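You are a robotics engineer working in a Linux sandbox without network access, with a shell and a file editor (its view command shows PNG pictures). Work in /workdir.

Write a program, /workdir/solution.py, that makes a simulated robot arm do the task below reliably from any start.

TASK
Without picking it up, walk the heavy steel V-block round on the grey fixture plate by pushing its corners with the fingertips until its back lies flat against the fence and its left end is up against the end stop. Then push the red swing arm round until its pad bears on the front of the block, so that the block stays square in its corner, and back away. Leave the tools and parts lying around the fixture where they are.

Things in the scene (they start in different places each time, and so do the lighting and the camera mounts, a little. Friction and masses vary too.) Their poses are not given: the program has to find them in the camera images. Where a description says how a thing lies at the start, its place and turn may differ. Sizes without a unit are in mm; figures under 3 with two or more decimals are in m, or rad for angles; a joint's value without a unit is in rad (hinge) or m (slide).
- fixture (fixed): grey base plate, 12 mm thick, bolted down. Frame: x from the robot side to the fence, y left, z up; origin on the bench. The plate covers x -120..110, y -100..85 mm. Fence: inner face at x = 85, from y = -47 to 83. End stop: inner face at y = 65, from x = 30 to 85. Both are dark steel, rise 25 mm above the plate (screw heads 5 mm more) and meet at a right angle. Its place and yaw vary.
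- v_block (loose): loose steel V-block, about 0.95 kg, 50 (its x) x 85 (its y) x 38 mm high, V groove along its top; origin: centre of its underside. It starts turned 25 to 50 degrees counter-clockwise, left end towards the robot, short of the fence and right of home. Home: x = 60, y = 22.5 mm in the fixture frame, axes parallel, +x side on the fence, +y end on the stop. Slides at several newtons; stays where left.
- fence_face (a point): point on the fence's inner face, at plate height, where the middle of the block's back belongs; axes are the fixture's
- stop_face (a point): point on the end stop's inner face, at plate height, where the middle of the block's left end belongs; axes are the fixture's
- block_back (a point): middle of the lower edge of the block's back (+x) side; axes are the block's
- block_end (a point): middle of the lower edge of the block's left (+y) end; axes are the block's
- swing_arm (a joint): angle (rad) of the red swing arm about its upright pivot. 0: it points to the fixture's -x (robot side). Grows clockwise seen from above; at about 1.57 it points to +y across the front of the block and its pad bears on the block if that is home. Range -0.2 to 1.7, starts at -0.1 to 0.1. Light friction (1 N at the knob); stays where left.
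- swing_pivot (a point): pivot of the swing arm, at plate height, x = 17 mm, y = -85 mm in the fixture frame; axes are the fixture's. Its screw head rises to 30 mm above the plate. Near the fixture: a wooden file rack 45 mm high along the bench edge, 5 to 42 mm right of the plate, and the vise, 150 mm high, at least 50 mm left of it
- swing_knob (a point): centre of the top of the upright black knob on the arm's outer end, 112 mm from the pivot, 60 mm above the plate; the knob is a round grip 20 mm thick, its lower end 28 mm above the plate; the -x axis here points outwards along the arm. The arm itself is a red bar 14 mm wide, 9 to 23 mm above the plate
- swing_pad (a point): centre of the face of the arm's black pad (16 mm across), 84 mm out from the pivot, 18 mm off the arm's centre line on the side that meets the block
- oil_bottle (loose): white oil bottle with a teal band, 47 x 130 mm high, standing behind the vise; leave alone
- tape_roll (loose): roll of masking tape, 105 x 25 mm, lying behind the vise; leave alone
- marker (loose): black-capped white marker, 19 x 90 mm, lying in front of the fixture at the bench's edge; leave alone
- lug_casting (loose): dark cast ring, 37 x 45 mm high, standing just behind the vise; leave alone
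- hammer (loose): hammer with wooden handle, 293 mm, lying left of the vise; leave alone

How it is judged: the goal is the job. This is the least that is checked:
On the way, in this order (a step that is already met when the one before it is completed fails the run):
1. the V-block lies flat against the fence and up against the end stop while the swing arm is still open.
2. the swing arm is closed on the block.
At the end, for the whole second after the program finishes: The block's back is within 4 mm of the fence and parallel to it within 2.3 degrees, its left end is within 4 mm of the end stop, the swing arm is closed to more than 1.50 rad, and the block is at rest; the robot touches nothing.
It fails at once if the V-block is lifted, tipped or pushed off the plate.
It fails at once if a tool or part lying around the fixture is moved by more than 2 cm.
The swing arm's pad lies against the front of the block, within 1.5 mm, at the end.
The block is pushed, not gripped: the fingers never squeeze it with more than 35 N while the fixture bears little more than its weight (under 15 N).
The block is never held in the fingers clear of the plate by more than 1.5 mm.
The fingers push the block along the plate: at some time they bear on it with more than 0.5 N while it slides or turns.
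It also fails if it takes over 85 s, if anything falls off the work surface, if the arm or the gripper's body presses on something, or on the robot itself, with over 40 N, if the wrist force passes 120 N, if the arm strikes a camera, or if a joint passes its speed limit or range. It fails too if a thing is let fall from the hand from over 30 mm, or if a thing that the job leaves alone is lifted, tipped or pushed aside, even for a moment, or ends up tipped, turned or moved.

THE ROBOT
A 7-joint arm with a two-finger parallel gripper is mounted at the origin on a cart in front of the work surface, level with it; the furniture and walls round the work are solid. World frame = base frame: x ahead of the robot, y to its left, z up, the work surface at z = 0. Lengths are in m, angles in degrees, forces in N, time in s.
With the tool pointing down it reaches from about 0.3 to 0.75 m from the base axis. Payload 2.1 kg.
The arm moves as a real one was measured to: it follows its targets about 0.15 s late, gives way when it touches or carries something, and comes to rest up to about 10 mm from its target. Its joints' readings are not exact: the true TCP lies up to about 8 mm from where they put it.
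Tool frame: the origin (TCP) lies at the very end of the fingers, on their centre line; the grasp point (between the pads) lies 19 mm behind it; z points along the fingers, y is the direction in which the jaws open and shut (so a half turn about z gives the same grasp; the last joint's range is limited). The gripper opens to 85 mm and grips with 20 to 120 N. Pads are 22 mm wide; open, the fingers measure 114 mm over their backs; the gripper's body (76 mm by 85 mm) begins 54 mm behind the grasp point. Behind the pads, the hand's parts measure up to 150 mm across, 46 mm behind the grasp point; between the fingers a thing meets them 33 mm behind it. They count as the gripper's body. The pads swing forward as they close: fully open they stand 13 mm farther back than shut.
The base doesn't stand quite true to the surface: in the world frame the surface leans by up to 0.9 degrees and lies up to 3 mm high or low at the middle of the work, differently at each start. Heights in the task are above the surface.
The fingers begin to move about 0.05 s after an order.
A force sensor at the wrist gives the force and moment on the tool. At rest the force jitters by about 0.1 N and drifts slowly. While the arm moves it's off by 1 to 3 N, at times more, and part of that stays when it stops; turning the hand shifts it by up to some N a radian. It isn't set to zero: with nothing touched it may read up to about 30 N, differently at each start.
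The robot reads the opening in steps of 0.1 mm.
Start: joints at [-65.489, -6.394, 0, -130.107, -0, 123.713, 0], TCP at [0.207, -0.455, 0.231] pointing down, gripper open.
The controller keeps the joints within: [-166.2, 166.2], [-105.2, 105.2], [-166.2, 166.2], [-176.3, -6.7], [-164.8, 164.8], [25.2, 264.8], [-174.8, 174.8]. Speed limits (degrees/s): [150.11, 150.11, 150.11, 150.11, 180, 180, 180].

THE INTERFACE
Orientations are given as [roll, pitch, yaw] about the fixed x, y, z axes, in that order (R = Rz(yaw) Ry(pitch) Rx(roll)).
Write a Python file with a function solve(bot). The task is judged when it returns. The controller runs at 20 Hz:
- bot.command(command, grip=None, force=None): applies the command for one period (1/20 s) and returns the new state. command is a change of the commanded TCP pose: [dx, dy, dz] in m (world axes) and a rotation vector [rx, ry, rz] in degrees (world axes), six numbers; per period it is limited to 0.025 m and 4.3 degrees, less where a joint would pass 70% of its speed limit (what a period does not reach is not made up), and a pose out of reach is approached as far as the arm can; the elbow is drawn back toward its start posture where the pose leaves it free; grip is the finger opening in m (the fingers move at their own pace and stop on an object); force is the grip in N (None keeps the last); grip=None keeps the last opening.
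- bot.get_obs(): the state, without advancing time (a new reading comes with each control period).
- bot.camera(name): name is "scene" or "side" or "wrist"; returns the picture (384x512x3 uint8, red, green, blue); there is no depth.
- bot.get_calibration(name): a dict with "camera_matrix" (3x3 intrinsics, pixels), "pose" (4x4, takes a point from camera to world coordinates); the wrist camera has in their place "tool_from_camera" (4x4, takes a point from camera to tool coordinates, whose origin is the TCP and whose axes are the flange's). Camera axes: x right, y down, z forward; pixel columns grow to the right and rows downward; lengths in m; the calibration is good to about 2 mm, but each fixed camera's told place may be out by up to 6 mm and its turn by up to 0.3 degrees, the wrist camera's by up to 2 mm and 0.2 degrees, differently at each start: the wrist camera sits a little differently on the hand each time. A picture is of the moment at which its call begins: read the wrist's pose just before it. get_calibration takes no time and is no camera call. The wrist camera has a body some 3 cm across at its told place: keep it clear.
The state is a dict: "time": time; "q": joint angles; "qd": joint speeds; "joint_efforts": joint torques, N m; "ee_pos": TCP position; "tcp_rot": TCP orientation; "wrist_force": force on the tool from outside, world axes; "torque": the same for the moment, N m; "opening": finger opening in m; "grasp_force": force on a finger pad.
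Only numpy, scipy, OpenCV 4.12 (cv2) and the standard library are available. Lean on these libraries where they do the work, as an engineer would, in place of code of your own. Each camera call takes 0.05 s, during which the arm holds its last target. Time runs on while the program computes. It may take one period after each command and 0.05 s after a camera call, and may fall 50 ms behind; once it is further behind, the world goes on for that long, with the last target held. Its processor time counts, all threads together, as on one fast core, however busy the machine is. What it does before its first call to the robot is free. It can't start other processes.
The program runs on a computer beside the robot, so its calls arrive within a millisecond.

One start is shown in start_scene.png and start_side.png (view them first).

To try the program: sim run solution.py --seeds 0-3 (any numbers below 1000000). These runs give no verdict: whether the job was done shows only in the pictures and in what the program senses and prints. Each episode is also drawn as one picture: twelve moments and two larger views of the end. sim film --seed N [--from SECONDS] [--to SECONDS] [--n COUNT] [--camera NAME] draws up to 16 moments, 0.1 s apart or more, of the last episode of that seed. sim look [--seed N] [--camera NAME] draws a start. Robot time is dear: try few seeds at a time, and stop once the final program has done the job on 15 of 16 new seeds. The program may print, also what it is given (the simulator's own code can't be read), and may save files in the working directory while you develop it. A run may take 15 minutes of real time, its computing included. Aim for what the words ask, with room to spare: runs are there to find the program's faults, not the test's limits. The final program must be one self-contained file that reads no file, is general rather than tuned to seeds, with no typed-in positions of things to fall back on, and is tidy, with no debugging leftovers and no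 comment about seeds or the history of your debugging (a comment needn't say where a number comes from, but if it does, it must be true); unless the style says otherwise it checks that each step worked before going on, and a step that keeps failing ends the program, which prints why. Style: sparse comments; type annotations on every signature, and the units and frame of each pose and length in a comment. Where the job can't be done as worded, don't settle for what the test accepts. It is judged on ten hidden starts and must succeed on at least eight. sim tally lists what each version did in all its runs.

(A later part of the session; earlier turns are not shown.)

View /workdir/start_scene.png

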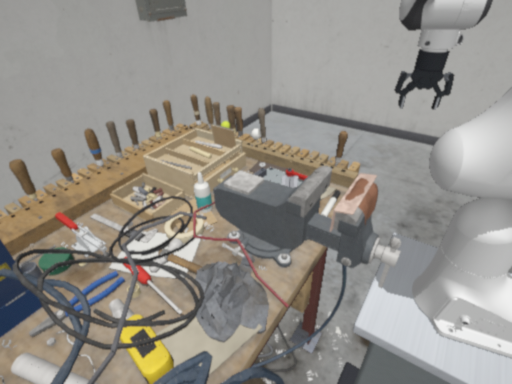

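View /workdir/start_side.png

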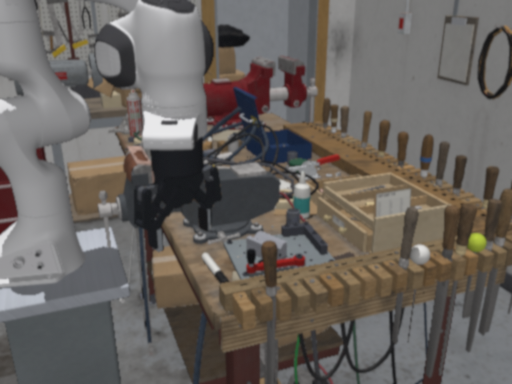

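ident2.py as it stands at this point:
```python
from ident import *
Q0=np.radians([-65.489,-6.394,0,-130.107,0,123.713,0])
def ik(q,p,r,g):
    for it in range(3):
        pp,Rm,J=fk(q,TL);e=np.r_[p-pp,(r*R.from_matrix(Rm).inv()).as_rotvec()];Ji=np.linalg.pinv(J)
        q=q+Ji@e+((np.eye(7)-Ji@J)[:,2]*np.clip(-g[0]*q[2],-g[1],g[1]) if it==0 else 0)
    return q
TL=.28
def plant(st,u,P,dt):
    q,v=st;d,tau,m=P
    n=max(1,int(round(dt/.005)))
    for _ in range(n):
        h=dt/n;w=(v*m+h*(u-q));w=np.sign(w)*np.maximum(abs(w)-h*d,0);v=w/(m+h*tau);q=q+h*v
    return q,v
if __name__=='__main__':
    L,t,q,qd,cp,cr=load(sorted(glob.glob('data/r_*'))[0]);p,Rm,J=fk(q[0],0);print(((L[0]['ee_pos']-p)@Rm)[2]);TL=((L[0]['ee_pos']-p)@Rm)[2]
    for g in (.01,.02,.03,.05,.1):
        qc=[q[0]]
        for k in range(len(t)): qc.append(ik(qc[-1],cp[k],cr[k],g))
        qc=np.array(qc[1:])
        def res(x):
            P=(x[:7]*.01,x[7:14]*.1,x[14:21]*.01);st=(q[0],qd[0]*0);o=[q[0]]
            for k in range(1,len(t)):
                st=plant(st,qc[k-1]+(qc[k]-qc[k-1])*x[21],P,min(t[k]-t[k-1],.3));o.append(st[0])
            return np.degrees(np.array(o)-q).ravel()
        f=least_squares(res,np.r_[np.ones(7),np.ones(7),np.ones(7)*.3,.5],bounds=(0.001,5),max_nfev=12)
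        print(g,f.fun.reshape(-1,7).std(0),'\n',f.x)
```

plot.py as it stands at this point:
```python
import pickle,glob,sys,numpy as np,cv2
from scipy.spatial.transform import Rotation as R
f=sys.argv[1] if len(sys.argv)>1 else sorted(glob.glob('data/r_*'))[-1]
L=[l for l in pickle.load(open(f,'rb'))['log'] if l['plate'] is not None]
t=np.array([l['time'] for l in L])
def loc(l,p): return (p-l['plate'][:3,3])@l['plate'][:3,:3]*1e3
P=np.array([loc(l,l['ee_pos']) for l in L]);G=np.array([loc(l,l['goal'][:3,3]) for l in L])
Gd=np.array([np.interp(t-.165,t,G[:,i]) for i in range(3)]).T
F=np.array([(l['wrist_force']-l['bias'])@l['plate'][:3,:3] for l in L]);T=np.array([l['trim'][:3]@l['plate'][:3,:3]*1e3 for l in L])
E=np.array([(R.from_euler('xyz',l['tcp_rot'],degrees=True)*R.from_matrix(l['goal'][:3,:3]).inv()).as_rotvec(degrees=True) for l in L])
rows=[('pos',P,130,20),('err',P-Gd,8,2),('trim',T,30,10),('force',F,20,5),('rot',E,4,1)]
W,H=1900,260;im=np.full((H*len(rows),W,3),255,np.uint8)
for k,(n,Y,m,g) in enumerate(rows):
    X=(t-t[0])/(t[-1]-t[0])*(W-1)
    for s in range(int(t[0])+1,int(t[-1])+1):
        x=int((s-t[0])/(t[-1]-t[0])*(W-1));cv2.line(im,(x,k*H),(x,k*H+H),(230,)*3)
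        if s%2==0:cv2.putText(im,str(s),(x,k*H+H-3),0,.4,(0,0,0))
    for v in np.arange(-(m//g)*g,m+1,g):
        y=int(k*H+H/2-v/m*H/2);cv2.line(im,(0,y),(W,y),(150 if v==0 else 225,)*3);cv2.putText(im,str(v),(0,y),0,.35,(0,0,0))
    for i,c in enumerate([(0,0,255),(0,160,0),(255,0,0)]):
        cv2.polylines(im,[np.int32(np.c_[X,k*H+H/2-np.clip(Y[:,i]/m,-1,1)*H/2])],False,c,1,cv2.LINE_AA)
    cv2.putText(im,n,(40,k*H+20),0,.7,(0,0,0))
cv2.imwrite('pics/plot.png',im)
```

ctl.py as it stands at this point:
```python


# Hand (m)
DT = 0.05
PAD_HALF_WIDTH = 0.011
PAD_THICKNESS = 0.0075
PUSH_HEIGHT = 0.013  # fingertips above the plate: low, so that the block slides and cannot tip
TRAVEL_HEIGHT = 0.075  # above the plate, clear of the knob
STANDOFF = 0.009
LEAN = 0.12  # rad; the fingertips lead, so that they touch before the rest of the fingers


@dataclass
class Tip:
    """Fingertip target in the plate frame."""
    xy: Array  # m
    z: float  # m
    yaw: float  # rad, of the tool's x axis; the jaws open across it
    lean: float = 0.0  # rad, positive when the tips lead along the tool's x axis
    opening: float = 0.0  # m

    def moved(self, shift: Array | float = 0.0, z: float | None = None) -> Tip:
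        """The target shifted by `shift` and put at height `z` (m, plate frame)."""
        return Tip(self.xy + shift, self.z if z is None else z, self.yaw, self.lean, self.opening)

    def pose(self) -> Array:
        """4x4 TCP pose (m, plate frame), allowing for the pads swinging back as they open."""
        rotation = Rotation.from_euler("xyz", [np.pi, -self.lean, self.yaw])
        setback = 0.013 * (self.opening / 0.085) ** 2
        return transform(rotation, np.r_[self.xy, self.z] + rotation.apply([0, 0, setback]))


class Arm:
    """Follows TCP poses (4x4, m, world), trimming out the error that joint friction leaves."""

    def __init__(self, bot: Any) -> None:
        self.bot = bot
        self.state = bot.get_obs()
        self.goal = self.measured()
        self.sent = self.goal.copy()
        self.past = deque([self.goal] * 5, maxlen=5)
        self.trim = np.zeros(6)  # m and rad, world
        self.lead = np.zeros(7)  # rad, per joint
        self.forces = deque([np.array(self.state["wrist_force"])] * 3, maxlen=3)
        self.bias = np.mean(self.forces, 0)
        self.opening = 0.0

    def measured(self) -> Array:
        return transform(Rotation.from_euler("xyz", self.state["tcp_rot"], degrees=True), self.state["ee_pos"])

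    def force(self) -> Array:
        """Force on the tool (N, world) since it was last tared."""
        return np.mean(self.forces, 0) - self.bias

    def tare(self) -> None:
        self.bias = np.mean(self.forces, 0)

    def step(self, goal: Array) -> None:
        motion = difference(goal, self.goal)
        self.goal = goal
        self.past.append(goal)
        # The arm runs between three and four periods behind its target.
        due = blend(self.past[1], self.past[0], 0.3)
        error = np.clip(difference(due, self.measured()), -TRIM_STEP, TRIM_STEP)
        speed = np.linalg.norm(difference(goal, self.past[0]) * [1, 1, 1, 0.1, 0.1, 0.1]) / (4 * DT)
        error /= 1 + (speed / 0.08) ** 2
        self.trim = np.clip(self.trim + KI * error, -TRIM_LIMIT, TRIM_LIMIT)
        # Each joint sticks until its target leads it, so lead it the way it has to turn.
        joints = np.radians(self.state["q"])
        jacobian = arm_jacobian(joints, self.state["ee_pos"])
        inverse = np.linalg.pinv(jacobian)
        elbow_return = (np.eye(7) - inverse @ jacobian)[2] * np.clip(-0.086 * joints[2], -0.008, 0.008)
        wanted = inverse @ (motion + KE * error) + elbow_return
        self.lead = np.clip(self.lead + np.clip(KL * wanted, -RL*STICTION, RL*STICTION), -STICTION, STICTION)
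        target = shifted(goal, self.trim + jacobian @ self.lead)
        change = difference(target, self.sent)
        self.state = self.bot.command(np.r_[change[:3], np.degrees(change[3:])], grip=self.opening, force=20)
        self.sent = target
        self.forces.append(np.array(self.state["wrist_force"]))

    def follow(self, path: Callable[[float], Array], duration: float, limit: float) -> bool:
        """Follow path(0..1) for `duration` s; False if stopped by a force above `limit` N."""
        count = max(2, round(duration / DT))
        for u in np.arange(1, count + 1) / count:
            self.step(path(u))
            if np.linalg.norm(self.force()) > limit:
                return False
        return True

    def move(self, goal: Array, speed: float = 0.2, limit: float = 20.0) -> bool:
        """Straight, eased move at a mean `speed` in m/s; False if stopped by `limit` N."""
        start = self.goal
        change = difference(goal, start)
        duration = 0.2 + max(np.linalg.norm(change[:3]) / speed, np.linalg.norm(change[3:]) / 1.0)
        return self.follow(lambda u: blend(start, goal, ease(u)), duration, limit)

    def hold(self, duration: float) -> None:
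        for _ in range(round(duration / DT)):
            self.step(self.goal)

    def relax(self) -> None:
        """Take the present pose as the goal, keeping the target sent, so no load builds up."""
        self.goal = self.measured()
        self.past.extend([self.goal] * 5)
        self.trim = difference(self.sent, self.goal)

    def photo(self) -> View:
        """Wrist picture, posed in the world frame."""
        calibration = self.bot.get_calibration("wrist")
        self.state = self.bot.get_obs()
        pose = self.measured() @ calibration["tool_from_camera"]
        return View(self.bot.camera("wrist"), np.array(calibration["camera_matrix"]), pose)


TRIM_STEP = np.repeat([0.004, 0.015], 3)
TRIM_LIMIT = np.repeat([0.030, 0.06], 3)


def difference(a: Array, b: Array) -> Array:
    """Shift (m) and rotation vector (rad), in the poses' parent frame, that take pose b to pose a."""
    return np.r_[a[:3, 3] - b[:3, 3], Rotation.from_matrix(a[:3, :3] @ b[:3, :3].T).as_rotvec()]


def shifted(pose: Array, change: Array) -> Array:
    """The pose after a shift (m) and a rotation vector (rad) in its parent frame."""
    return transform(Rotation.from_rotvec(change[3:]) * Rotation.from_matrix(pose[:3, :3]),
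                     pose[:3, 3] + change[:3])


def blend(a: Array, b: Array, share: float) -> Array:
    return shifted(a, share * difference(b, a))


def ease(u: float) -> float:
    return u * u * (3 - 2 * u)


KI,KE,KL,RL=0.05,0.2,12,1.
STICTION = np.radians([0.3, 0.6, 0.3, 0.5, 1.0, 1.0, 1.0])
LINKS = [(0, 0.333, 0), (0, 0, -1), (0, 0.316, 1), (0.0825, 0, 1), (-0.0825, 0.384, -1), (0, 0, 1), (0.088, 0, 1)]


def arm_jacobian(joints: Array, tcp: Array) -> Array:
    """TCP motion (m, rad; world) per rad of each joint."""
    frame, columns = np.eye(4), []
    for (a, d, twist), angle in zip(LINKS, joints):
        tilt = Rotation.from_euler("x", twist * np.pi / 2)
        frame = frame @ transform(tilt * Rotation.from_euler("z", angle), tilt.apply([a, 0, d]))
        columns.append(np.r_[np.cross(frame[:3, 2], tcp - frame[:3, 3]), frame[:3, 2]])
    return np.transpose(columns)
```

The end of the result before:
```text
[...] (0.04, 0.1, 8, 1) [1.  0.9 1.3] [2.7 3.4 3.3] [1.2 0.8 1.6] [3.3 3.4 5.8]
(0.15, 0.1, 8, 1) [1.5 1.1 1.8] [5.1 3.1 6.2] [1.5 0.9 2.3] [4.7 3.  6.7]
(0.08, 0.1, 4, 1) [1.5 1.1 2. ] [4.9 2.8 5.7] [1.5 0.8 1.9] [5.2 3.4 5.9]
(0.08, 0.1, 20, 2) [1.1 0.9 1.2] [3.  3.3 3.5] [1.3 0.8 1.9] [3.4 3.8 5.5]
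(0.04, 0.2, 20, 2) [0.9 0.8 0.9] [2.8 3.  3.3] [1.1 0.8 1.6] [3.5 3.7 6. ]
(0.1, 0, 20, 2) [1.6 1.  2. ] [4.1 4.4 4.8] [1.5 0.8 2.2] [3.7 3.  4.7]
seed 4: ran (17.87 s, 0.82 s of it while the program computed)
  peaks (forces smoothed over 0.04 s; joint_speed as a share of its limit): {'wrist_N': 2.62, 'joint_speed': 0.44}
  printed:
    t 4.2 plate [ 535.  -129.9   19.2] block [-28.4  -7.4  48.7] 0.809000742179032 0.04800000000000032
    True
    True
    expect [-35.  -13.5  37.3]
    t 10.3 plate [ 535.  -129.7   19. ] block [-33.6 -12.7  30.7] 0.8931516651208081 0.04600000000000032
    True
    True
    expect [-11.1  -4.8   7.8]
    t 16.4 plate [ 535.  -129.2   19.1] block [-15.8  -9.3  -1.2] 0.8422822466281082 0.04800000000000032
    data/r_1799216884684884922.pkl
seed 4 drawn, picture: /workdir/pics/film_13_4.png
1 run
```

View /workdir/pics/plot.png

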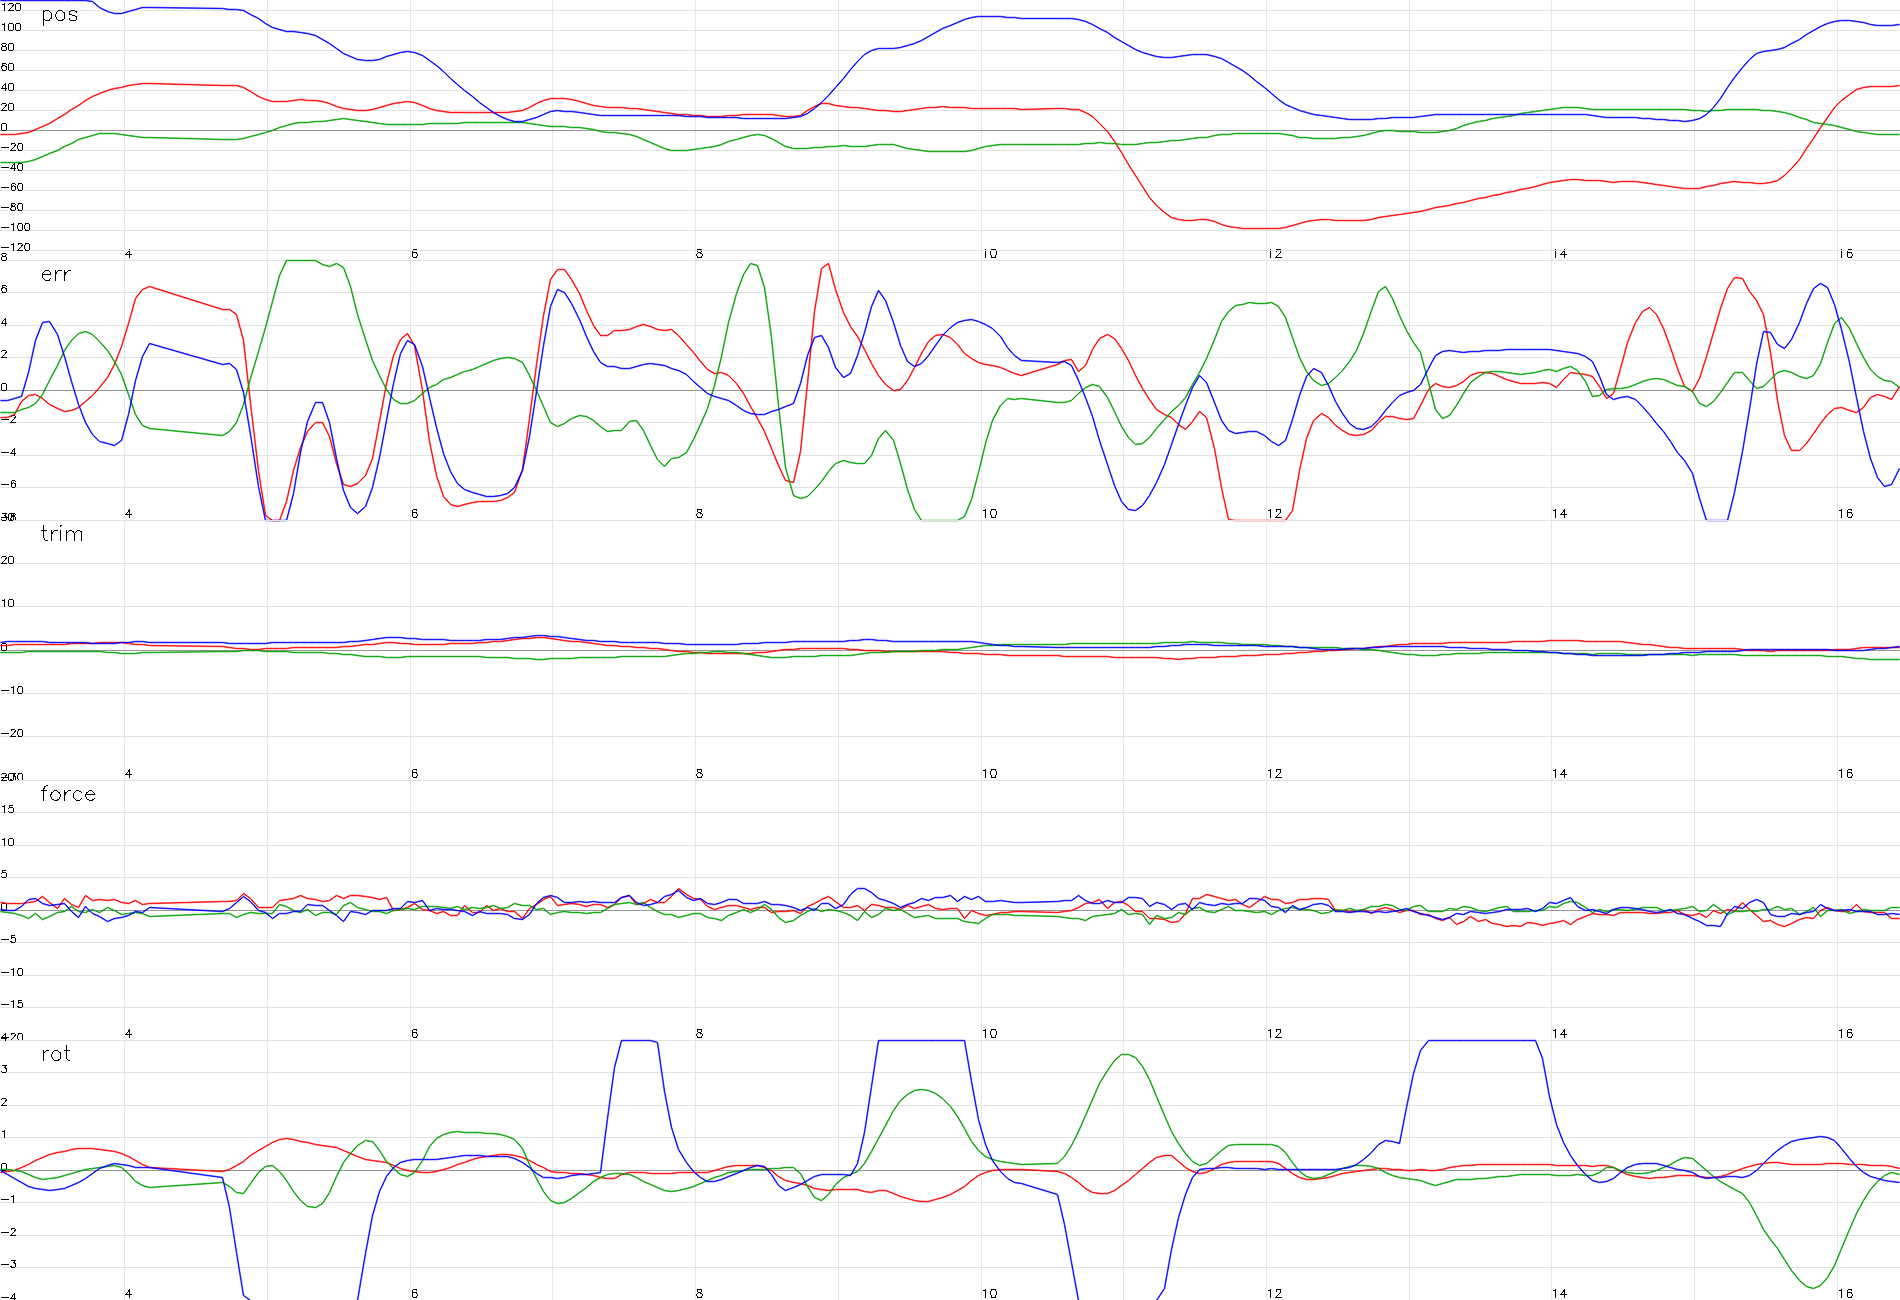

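```bash
cd /workdir; cat > t6.py <<'E'
from ident2 import *
import cv2
def ikp(q,p,r,q3):
    q=q.copy();q[2]=q3;I=[0,1,3,4,5,6]
    for it in range(3):
        pp,Rm,J=fk(q,.2804);e=np.r_[p-pp,(r*R.from_matrix(Rm).inv()).as_rotvec()];q[I]+=np.linalg.solve(J[:,I],e)
    return q
L,t,q,qd,cp,cr=load(sorted(glob.glob('data/r_*'))[0])
n=len(t)
qc=np.array([ikp(q[k],cp[k],cr[k],q[min(k+3,n-1),2]) for k in range(n)])
W,H=1900,220;im=np.full((H*6,W,3),255,np.uint8);X=t/t[-1]*W
for k,j in enumerate([0,1,3,4,5,6]):
    for v in range(-3,4): y=int(k*H+H/2-v/3*H/2);cv2.line(im,(0,y),(W,y),(100 if v==0 else 220,)*3)
    e=np.degrees(np.interp(t-.1,t,qc[:,j])-q[:,j])
    for Y,c in((e,(0,0,255)),(np.degrees(qd[:,j])*.1,(255,0,0))):
        cv2.polylines(im,[np.int32(np.c_[X,k*H+H/2-np.clip(Y/3,-1,1)*H/2])],False,c,1,cv2.LINE_AA)
    cv2.putText(im,f'q{j+1}',(10,k*H+20),0,.7,(0,0,0))
cv2.imwrite('pics/plot.png',im)
E
python3 t6.py
```

View /workdir/pics/plot.png

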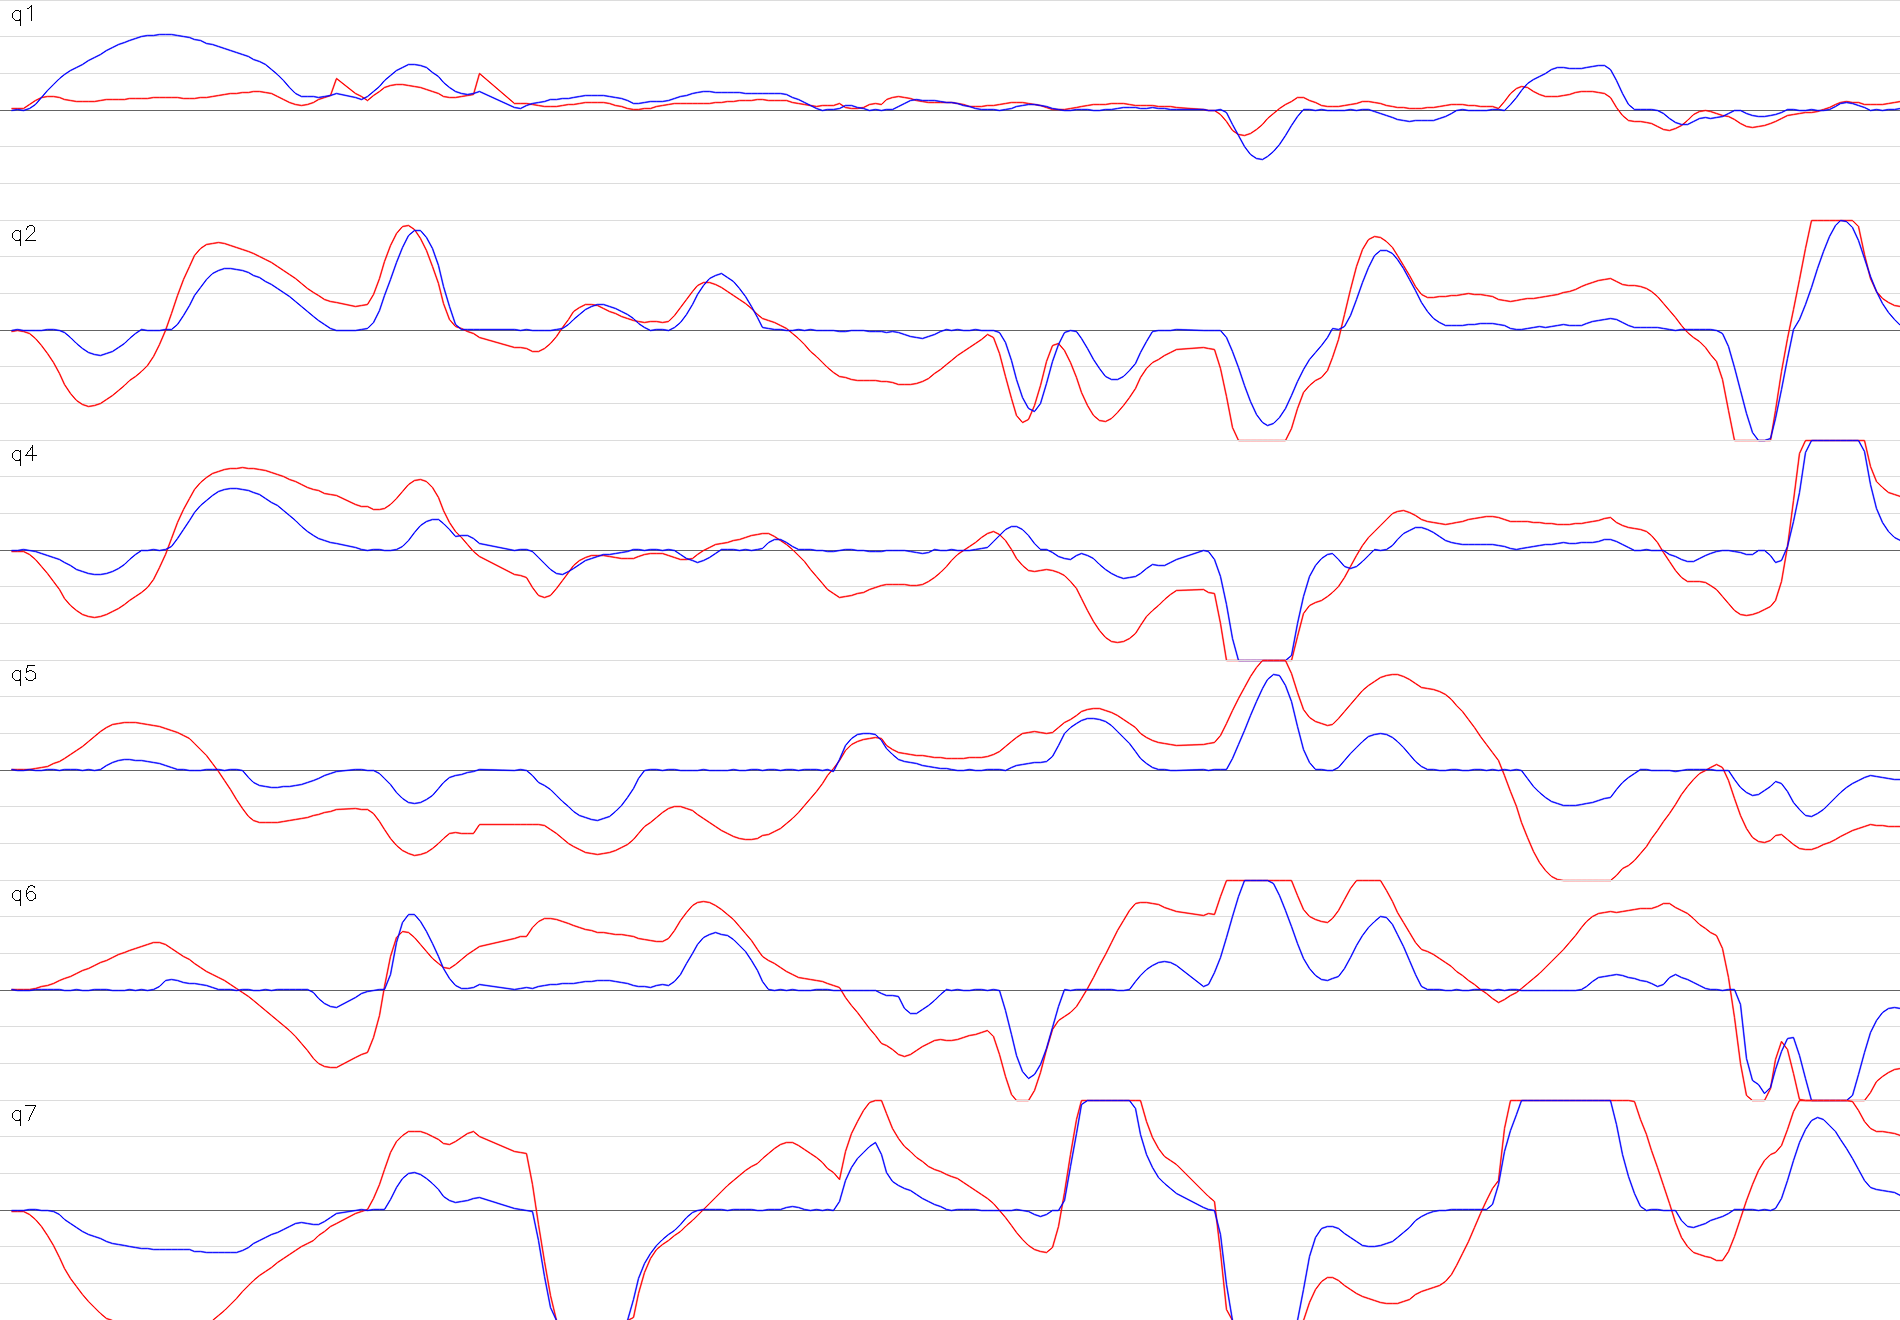

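```bash
cd /workdir; cat > t7.py <<'E'
from ident2 import *
import cv2
def ikp(q,p,r,q3):
    q=q.copy();q[2]=q3;I=[0,1,3,4,5,6]
    for it in range(3):
        pp,Rm,J=fk(q,.2804);e=np.r_[p-pp,(r*R.from_matrix(Rm).inv()).as_rotvec()];q[I]+=np.linalg.solve(J[:,I],e)
    return q
L,t,q,qd,cp,cr=load(sorted(glob.glob('data/r_*'))[0])
n=len(t)
qc=np.array([ikp(q[k],cp[k],cr[k],q[min(k+2,n-1),2]+.006*np.tanh(qd[k,2]/.01)) for k in range(n)])
Kq=np.array([40,30,50,25,35,25,10.]);Dq=np.array([4,6,5,5,3,2,1.])
mv=abs(qd)>.01;qdd=np.gradient(qd,t,axis=0)
J0=np.array([fk(x,0)[2] for x in q]);J1=np.array([fk(x,1)[2] for x in q])-J0
def tau(x):
    J=J0+J1*x[4];e=np.array([np.interp(t-x[5],t,qc[:,j]) for j in range(7)]).T-q
    w=np.einsum('nij,nj->ni',J,e)*np.repeat(x[:2],3)-np.einsum('nij,nj->ni',J,qd)*np.repeat(x[2:4],3)
    return np.einsum('nij,ni->nj',J,w)+Kq*e-Dq*qd-x[13:20]*qdd-x[20:27]*qd
res=lambda x:((tau(x)-x[6:13]*np.sign(qd))*mv).ravel()
x0=np.r_[400,15,37,2,.107,.01,np.ones(7)*.5,np.zeros(14)]
f=least_squares(res,x0,x_scale=np.maximum(x0,.1),loss='soft_l1',f_scale=.1);print(f.x[:6],f.x[6:].reshape(3,7),f.fun.reshape(-1,7).std(0),sep='\n')
T=tau(f.x)
W,H=1900,190;im=np.full((H*7,W,3),255,np.uint8);X=t/t[-1]*W
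for k in range(7):
    for v in range(-2,3): y=int(k*H+H/2-v/2*H/2);cv2.line(im,(0,y),(W,y),(100 if v==0 else 220,)*3)
    for Y,c in((T[:,k],(0,0,255)),(np.degrees(qd[:,k])*.1,(255,0,0))):
        cv2.polylines(im,[np.int32(np.c_[X,k*H+H/2-np.clip(Y/2,-1,1)*H/2])],False,c,1,cv2.LINE_AA)
cv2.imwrite('pics/plot.png',im)
E
python3 t7.py
```

View /workdir/pics/plot.png

```text
[-6.605  1.837 -3.416  0.194  0.58   0.084]
[[ 0.097  0.447  0.178  0.268  0.842  0.64   0.261]
 [ 0.19   0.271 -0.223  0.126  0.038  0.118  0.004]
 [-1.554 -2.765 -2.268 -1.495 -0.078  0.057  0.032]]
[0.101 0.136 0.073 0.137 0.234 0.178 0.086]
```

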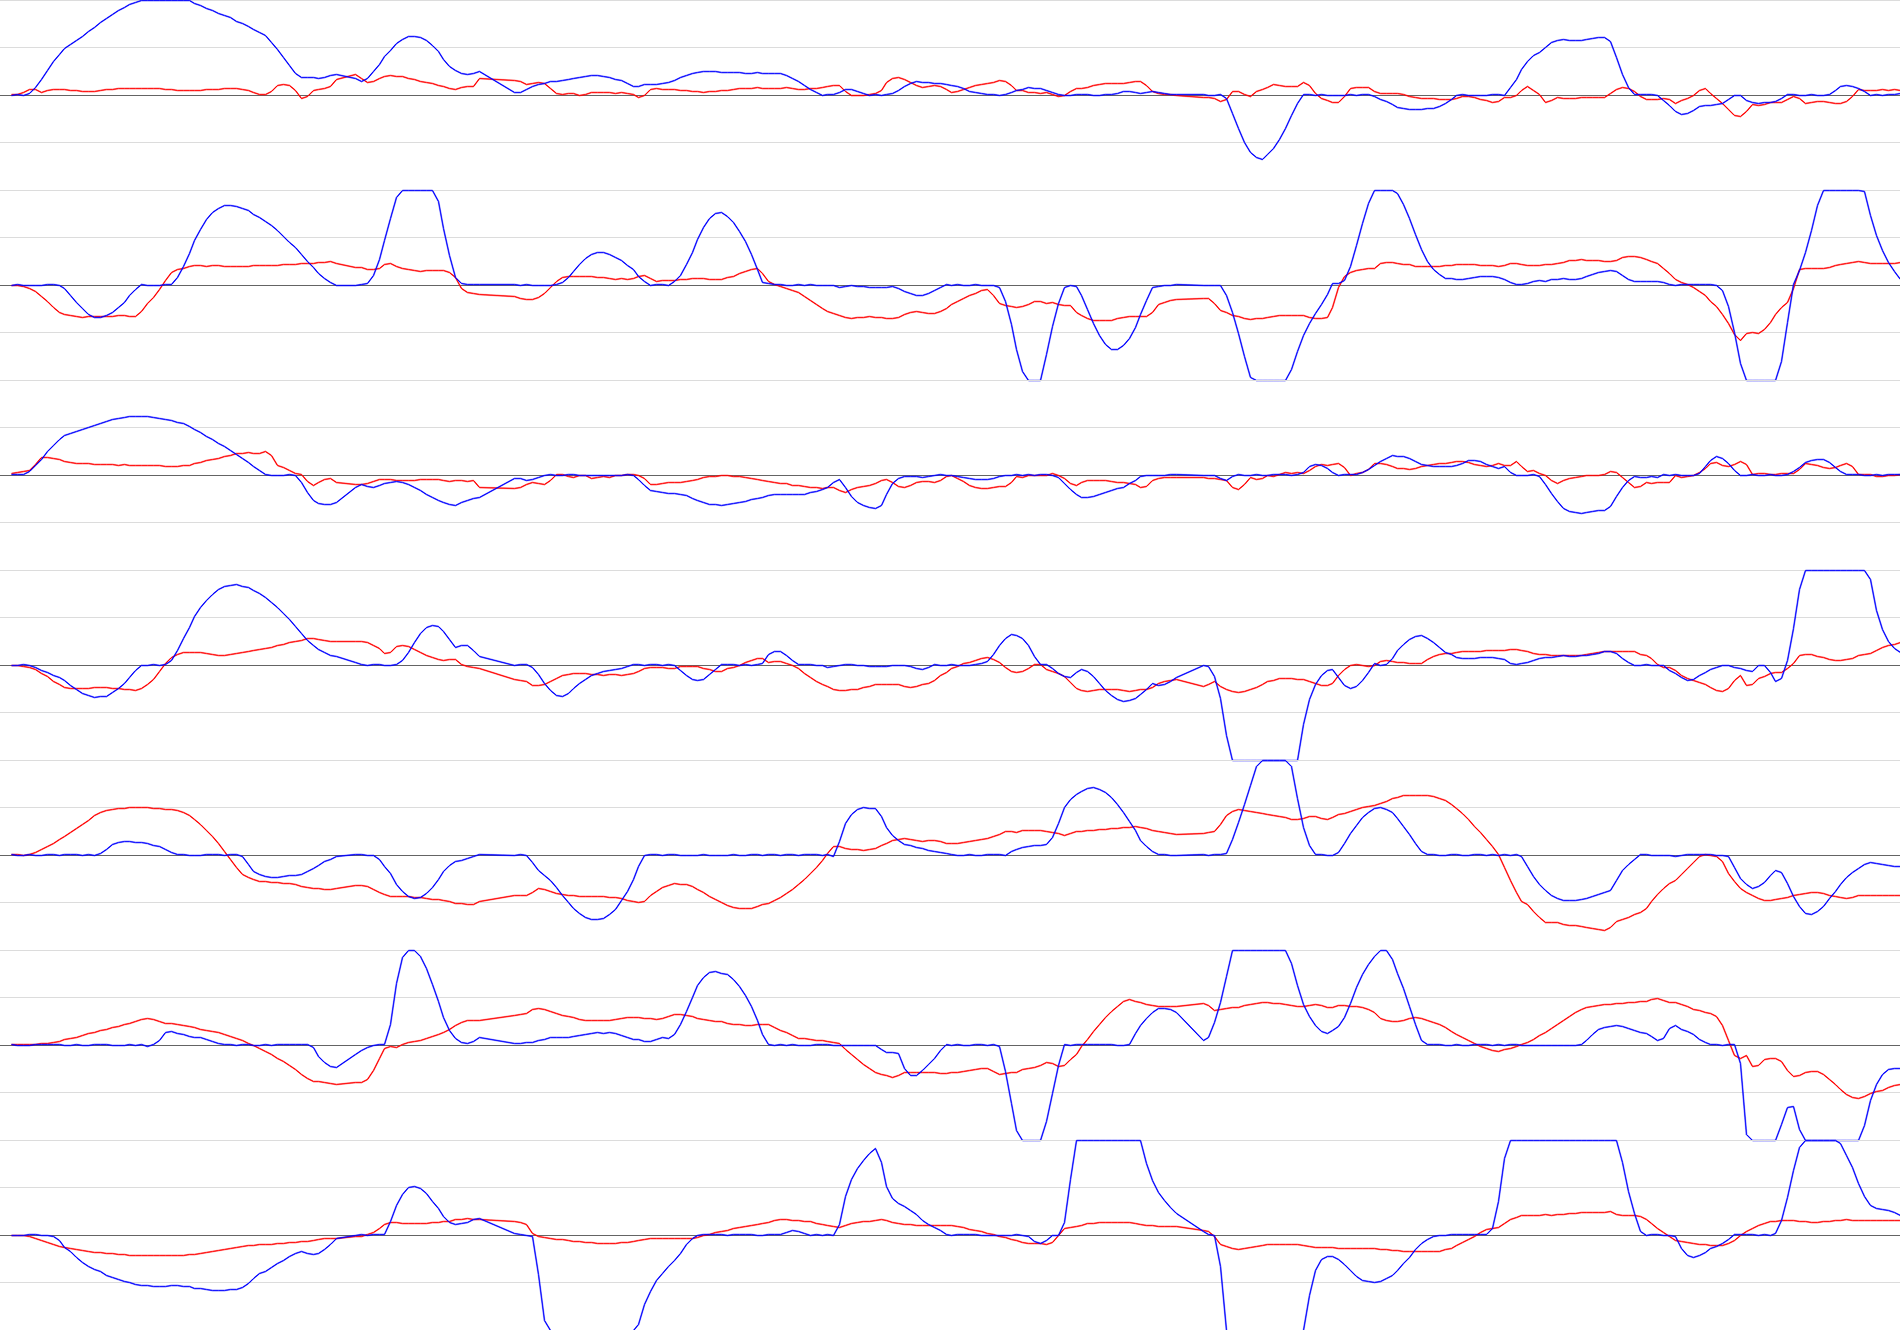

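```bash
cd /workdir; python3 - <<'E'
s=open('t7.py').read()
s=s.replace("mv=abs(qd)>.01;","mv=(abs(qd)>.01)&~(((t>6.9)&(t<8.2))|((t>12.5)&(t<14.4)))[:,None];")
s=s.replace("f=least_squares(res,x0,","""for kx in (0,200,400,750):
  for L_ in (.107,.28):
    g=least_squares(lambda y:res(np.r_[kx,15*(kx>0),y[:2],L_,y[2:]]),np.r_[x0[2:4],x0[5:]],x_scale='jac');print(kx,L_,g.x[:3],g.x[3:10],g.fun.reshape(-1,7).std(0)/g.x[3:10])
f=least_squares(lambda y:res(np.r_[400,15,y[2:4],.107,y[5:]]),x0,""")
open('t7.py','w').write(s)
E
python3 t7.py
```

View /workdir/pics/plot.png

```text
0 0.107 [-4.869  0.021  0.093] [0.068 0.372 0.118 0.259 0.771 0.556 0.239] [1.221 0.303 0.656 0.532 0.175 0.311 0.325]
0 0.28 [-4.563 -0.001  0.09 ] [0.058 0.378 0.13  0.267 0.797 0.58  0.242] [1.481 0.308 0.569 0.499 0.165 0.269 0.325]
200 0.107 [0.22  1.922 0.084] [0.152 0.569 0.083 0.364 0.947 0.832 0.343] [0.714 0.512 2.107 0.406 0.138 0.199 0.165]
200 0.28 [-0.652  1.889  0.083] [-0.144  0.424  0.078  0.41   1.075  1.147  0.35 ] [-1.561  0.841  2.698  0.905  0.149  0.078  0.14 ]
400 0.107 [5.041 1.637 0.1  ] [0.248 0.646 0.084 0.535 0.945 0.86  0.346] [0.541 0.62  2.191 0.486 0.14  0.141 0.162]
400 0.28 [1.915 1.586 0.1  ] [-0.329  0.354  0.045  0.616  1.147  1.438  0.354] [-1.115  1.49   6.844  1.096  0.152  0.125  0.142]
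750 0.107 [9.158 1.348 0.113] [0.425 0.807 0.08  0.84  0.945 0.914 0.36 ] [0.471 0.76  2.789 0.555 0.137 0.08  0.145]
750 0.28 [7.716 1.427 0.105] [-0.651  0.322 -0.023  0.988  1.28   1.955  0.365] [ -0.997   2.613 -22.706   1.203   0.163   0.222   0.127]
[400.     15.      6.776   1.573   0.107   0.098]
[[ 0.282  0.501  0.067  0.545  0.947  0.874  0.358]
 [ 0.905  0.764  0.033  0.208  0.025 -0.012 -0.041]
 [-1.628  0.056 -0.437 -1.392 -0.702 -0.15  -0.19 ]]
[0.132 0.432 0.181 0.263 0.127 0.124 0.046]
```

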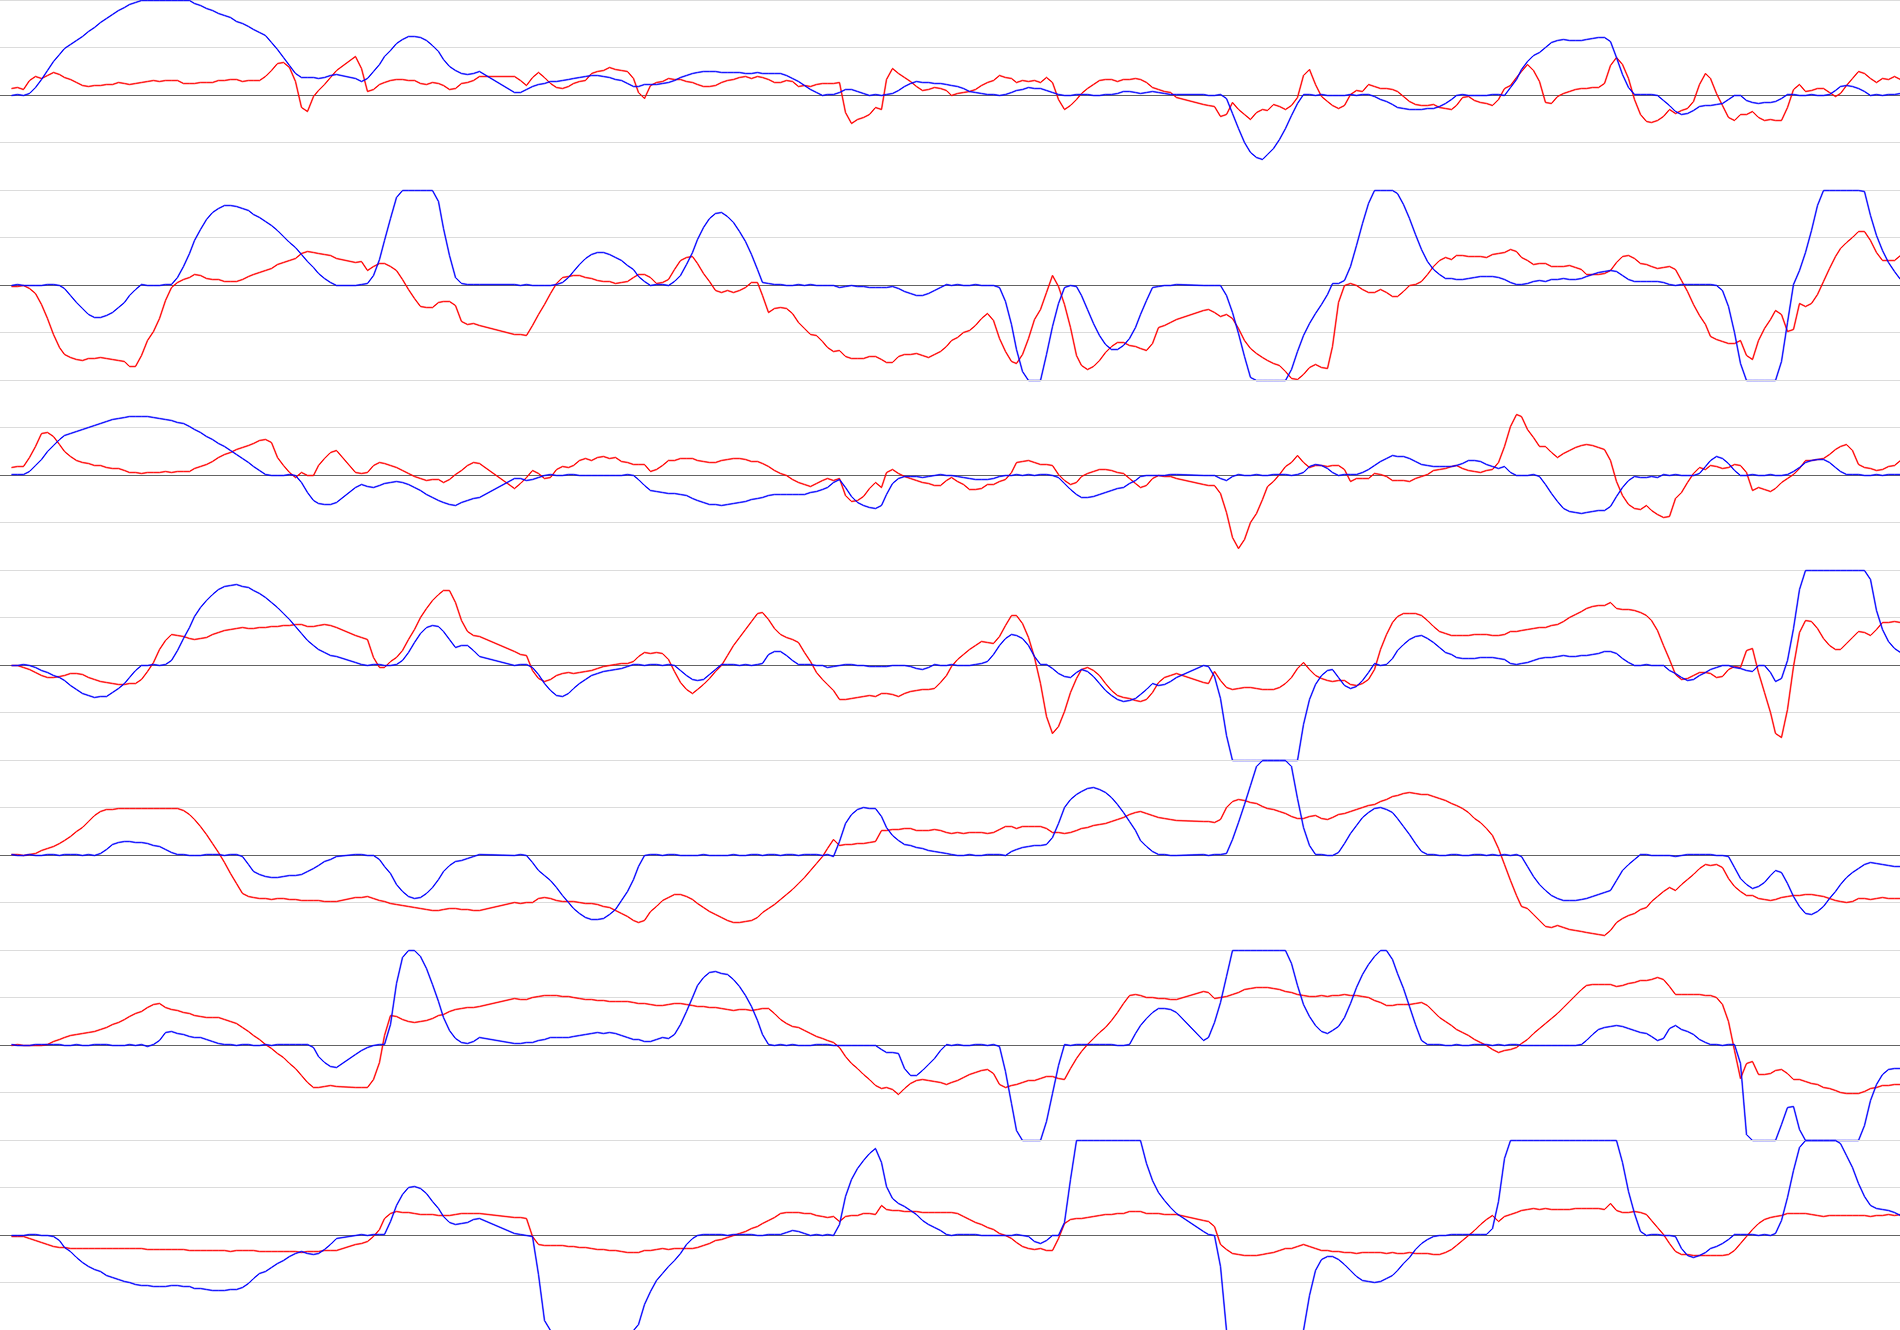

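```bash
cd /workdir; python3 - <<'E'
s=open('ctl.py').read()
a=s.index("        self.lead = np.clip(");b=s.index("        change = difference(target, self.sent)")
s=s[:a]+'''        self.sense = np.clip(self.sense + np.clip(wanted / 0.001, -1, 1), -1, 1)
        flange = arm_jacobian(joints, apply(self.measured(), np.array([0, 0, -TOOL_LENGTH])))
        stiffness = flange.T @ np.diag(FLANGE_STIFFNESS) @ flange + np.diag(JOINT_STIFFNESS)
        lead = jacobian @ np.linalg.solve(stiffness, JOINT_FRICTION * self.sense)
        target = shifted(goal, self.trim + lead)
'''+s[b:]
s=s.replace("self.lead = np.zeros(7)  # rad, per joint","self.sense = np.zeros(7)  # -1..1, the way each joint is being turned")
s=s.replace("KI,KE,KL,RL=0.05,0.2,12,1.","KI,KE=0.08,0.12")
s=s.replace("STICTION = np.radians([0.3, 0.6, 0.3, 0.5, 1.0, 1.0, 1.0])","""TOOL_LENGTH = 0.173
FLANGE_STIFFNESS = np.repeat([600.0, 15.0], 3)
JOINT_STIFFNESS = np.array([40.0, 30, 50, 25, 35, 25, 10])
JOINT_FRICTION = np.array([0.3, 0.65, 0.25, 0.6, 0.8, 0.75, 0.3])""")
open('ctl.py','w').write(s)
E
cat vis.py ctl.py exp.py rec.py > dev.py; sim run dev.py --seeds 4; python3 plot.py
```

View /workdir/pics/plot.png

```text
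seed 4: ran (17.85 s, 0.75 s of it while the program computed)
  peaks (forces smoothed over 0.04 s; joint_speed as a share of its limit): {'wrist_N': 2.85, 'joint_speed': 0.43}
  printed:
    t 4.2 plate [ 535.  -129.9   19.2] block [-28.5  -7.4  48.7] 0.8253313718887497 0.05000000000000032
    True
    True
    expect [-35.1 -13.5  37.3]
    t 10.2 plate [ 535.  -129.7   19. ] block [-34.5 -12.2  32.3] 0.8782544078273686 0.04400000000000032
    True
    True
    expect [-12.3  -3.7   9.4]
    t 16.4 plate [ 534.9 -129.3   19. ] block [-17.8  -7.   -0.1] 0.8527296754771853 0.04800000000000032
    data/r_1799217036845049552.pkl
seed 4 drawn, picture: /workdir/pics/film_14_4.png
1 run
```

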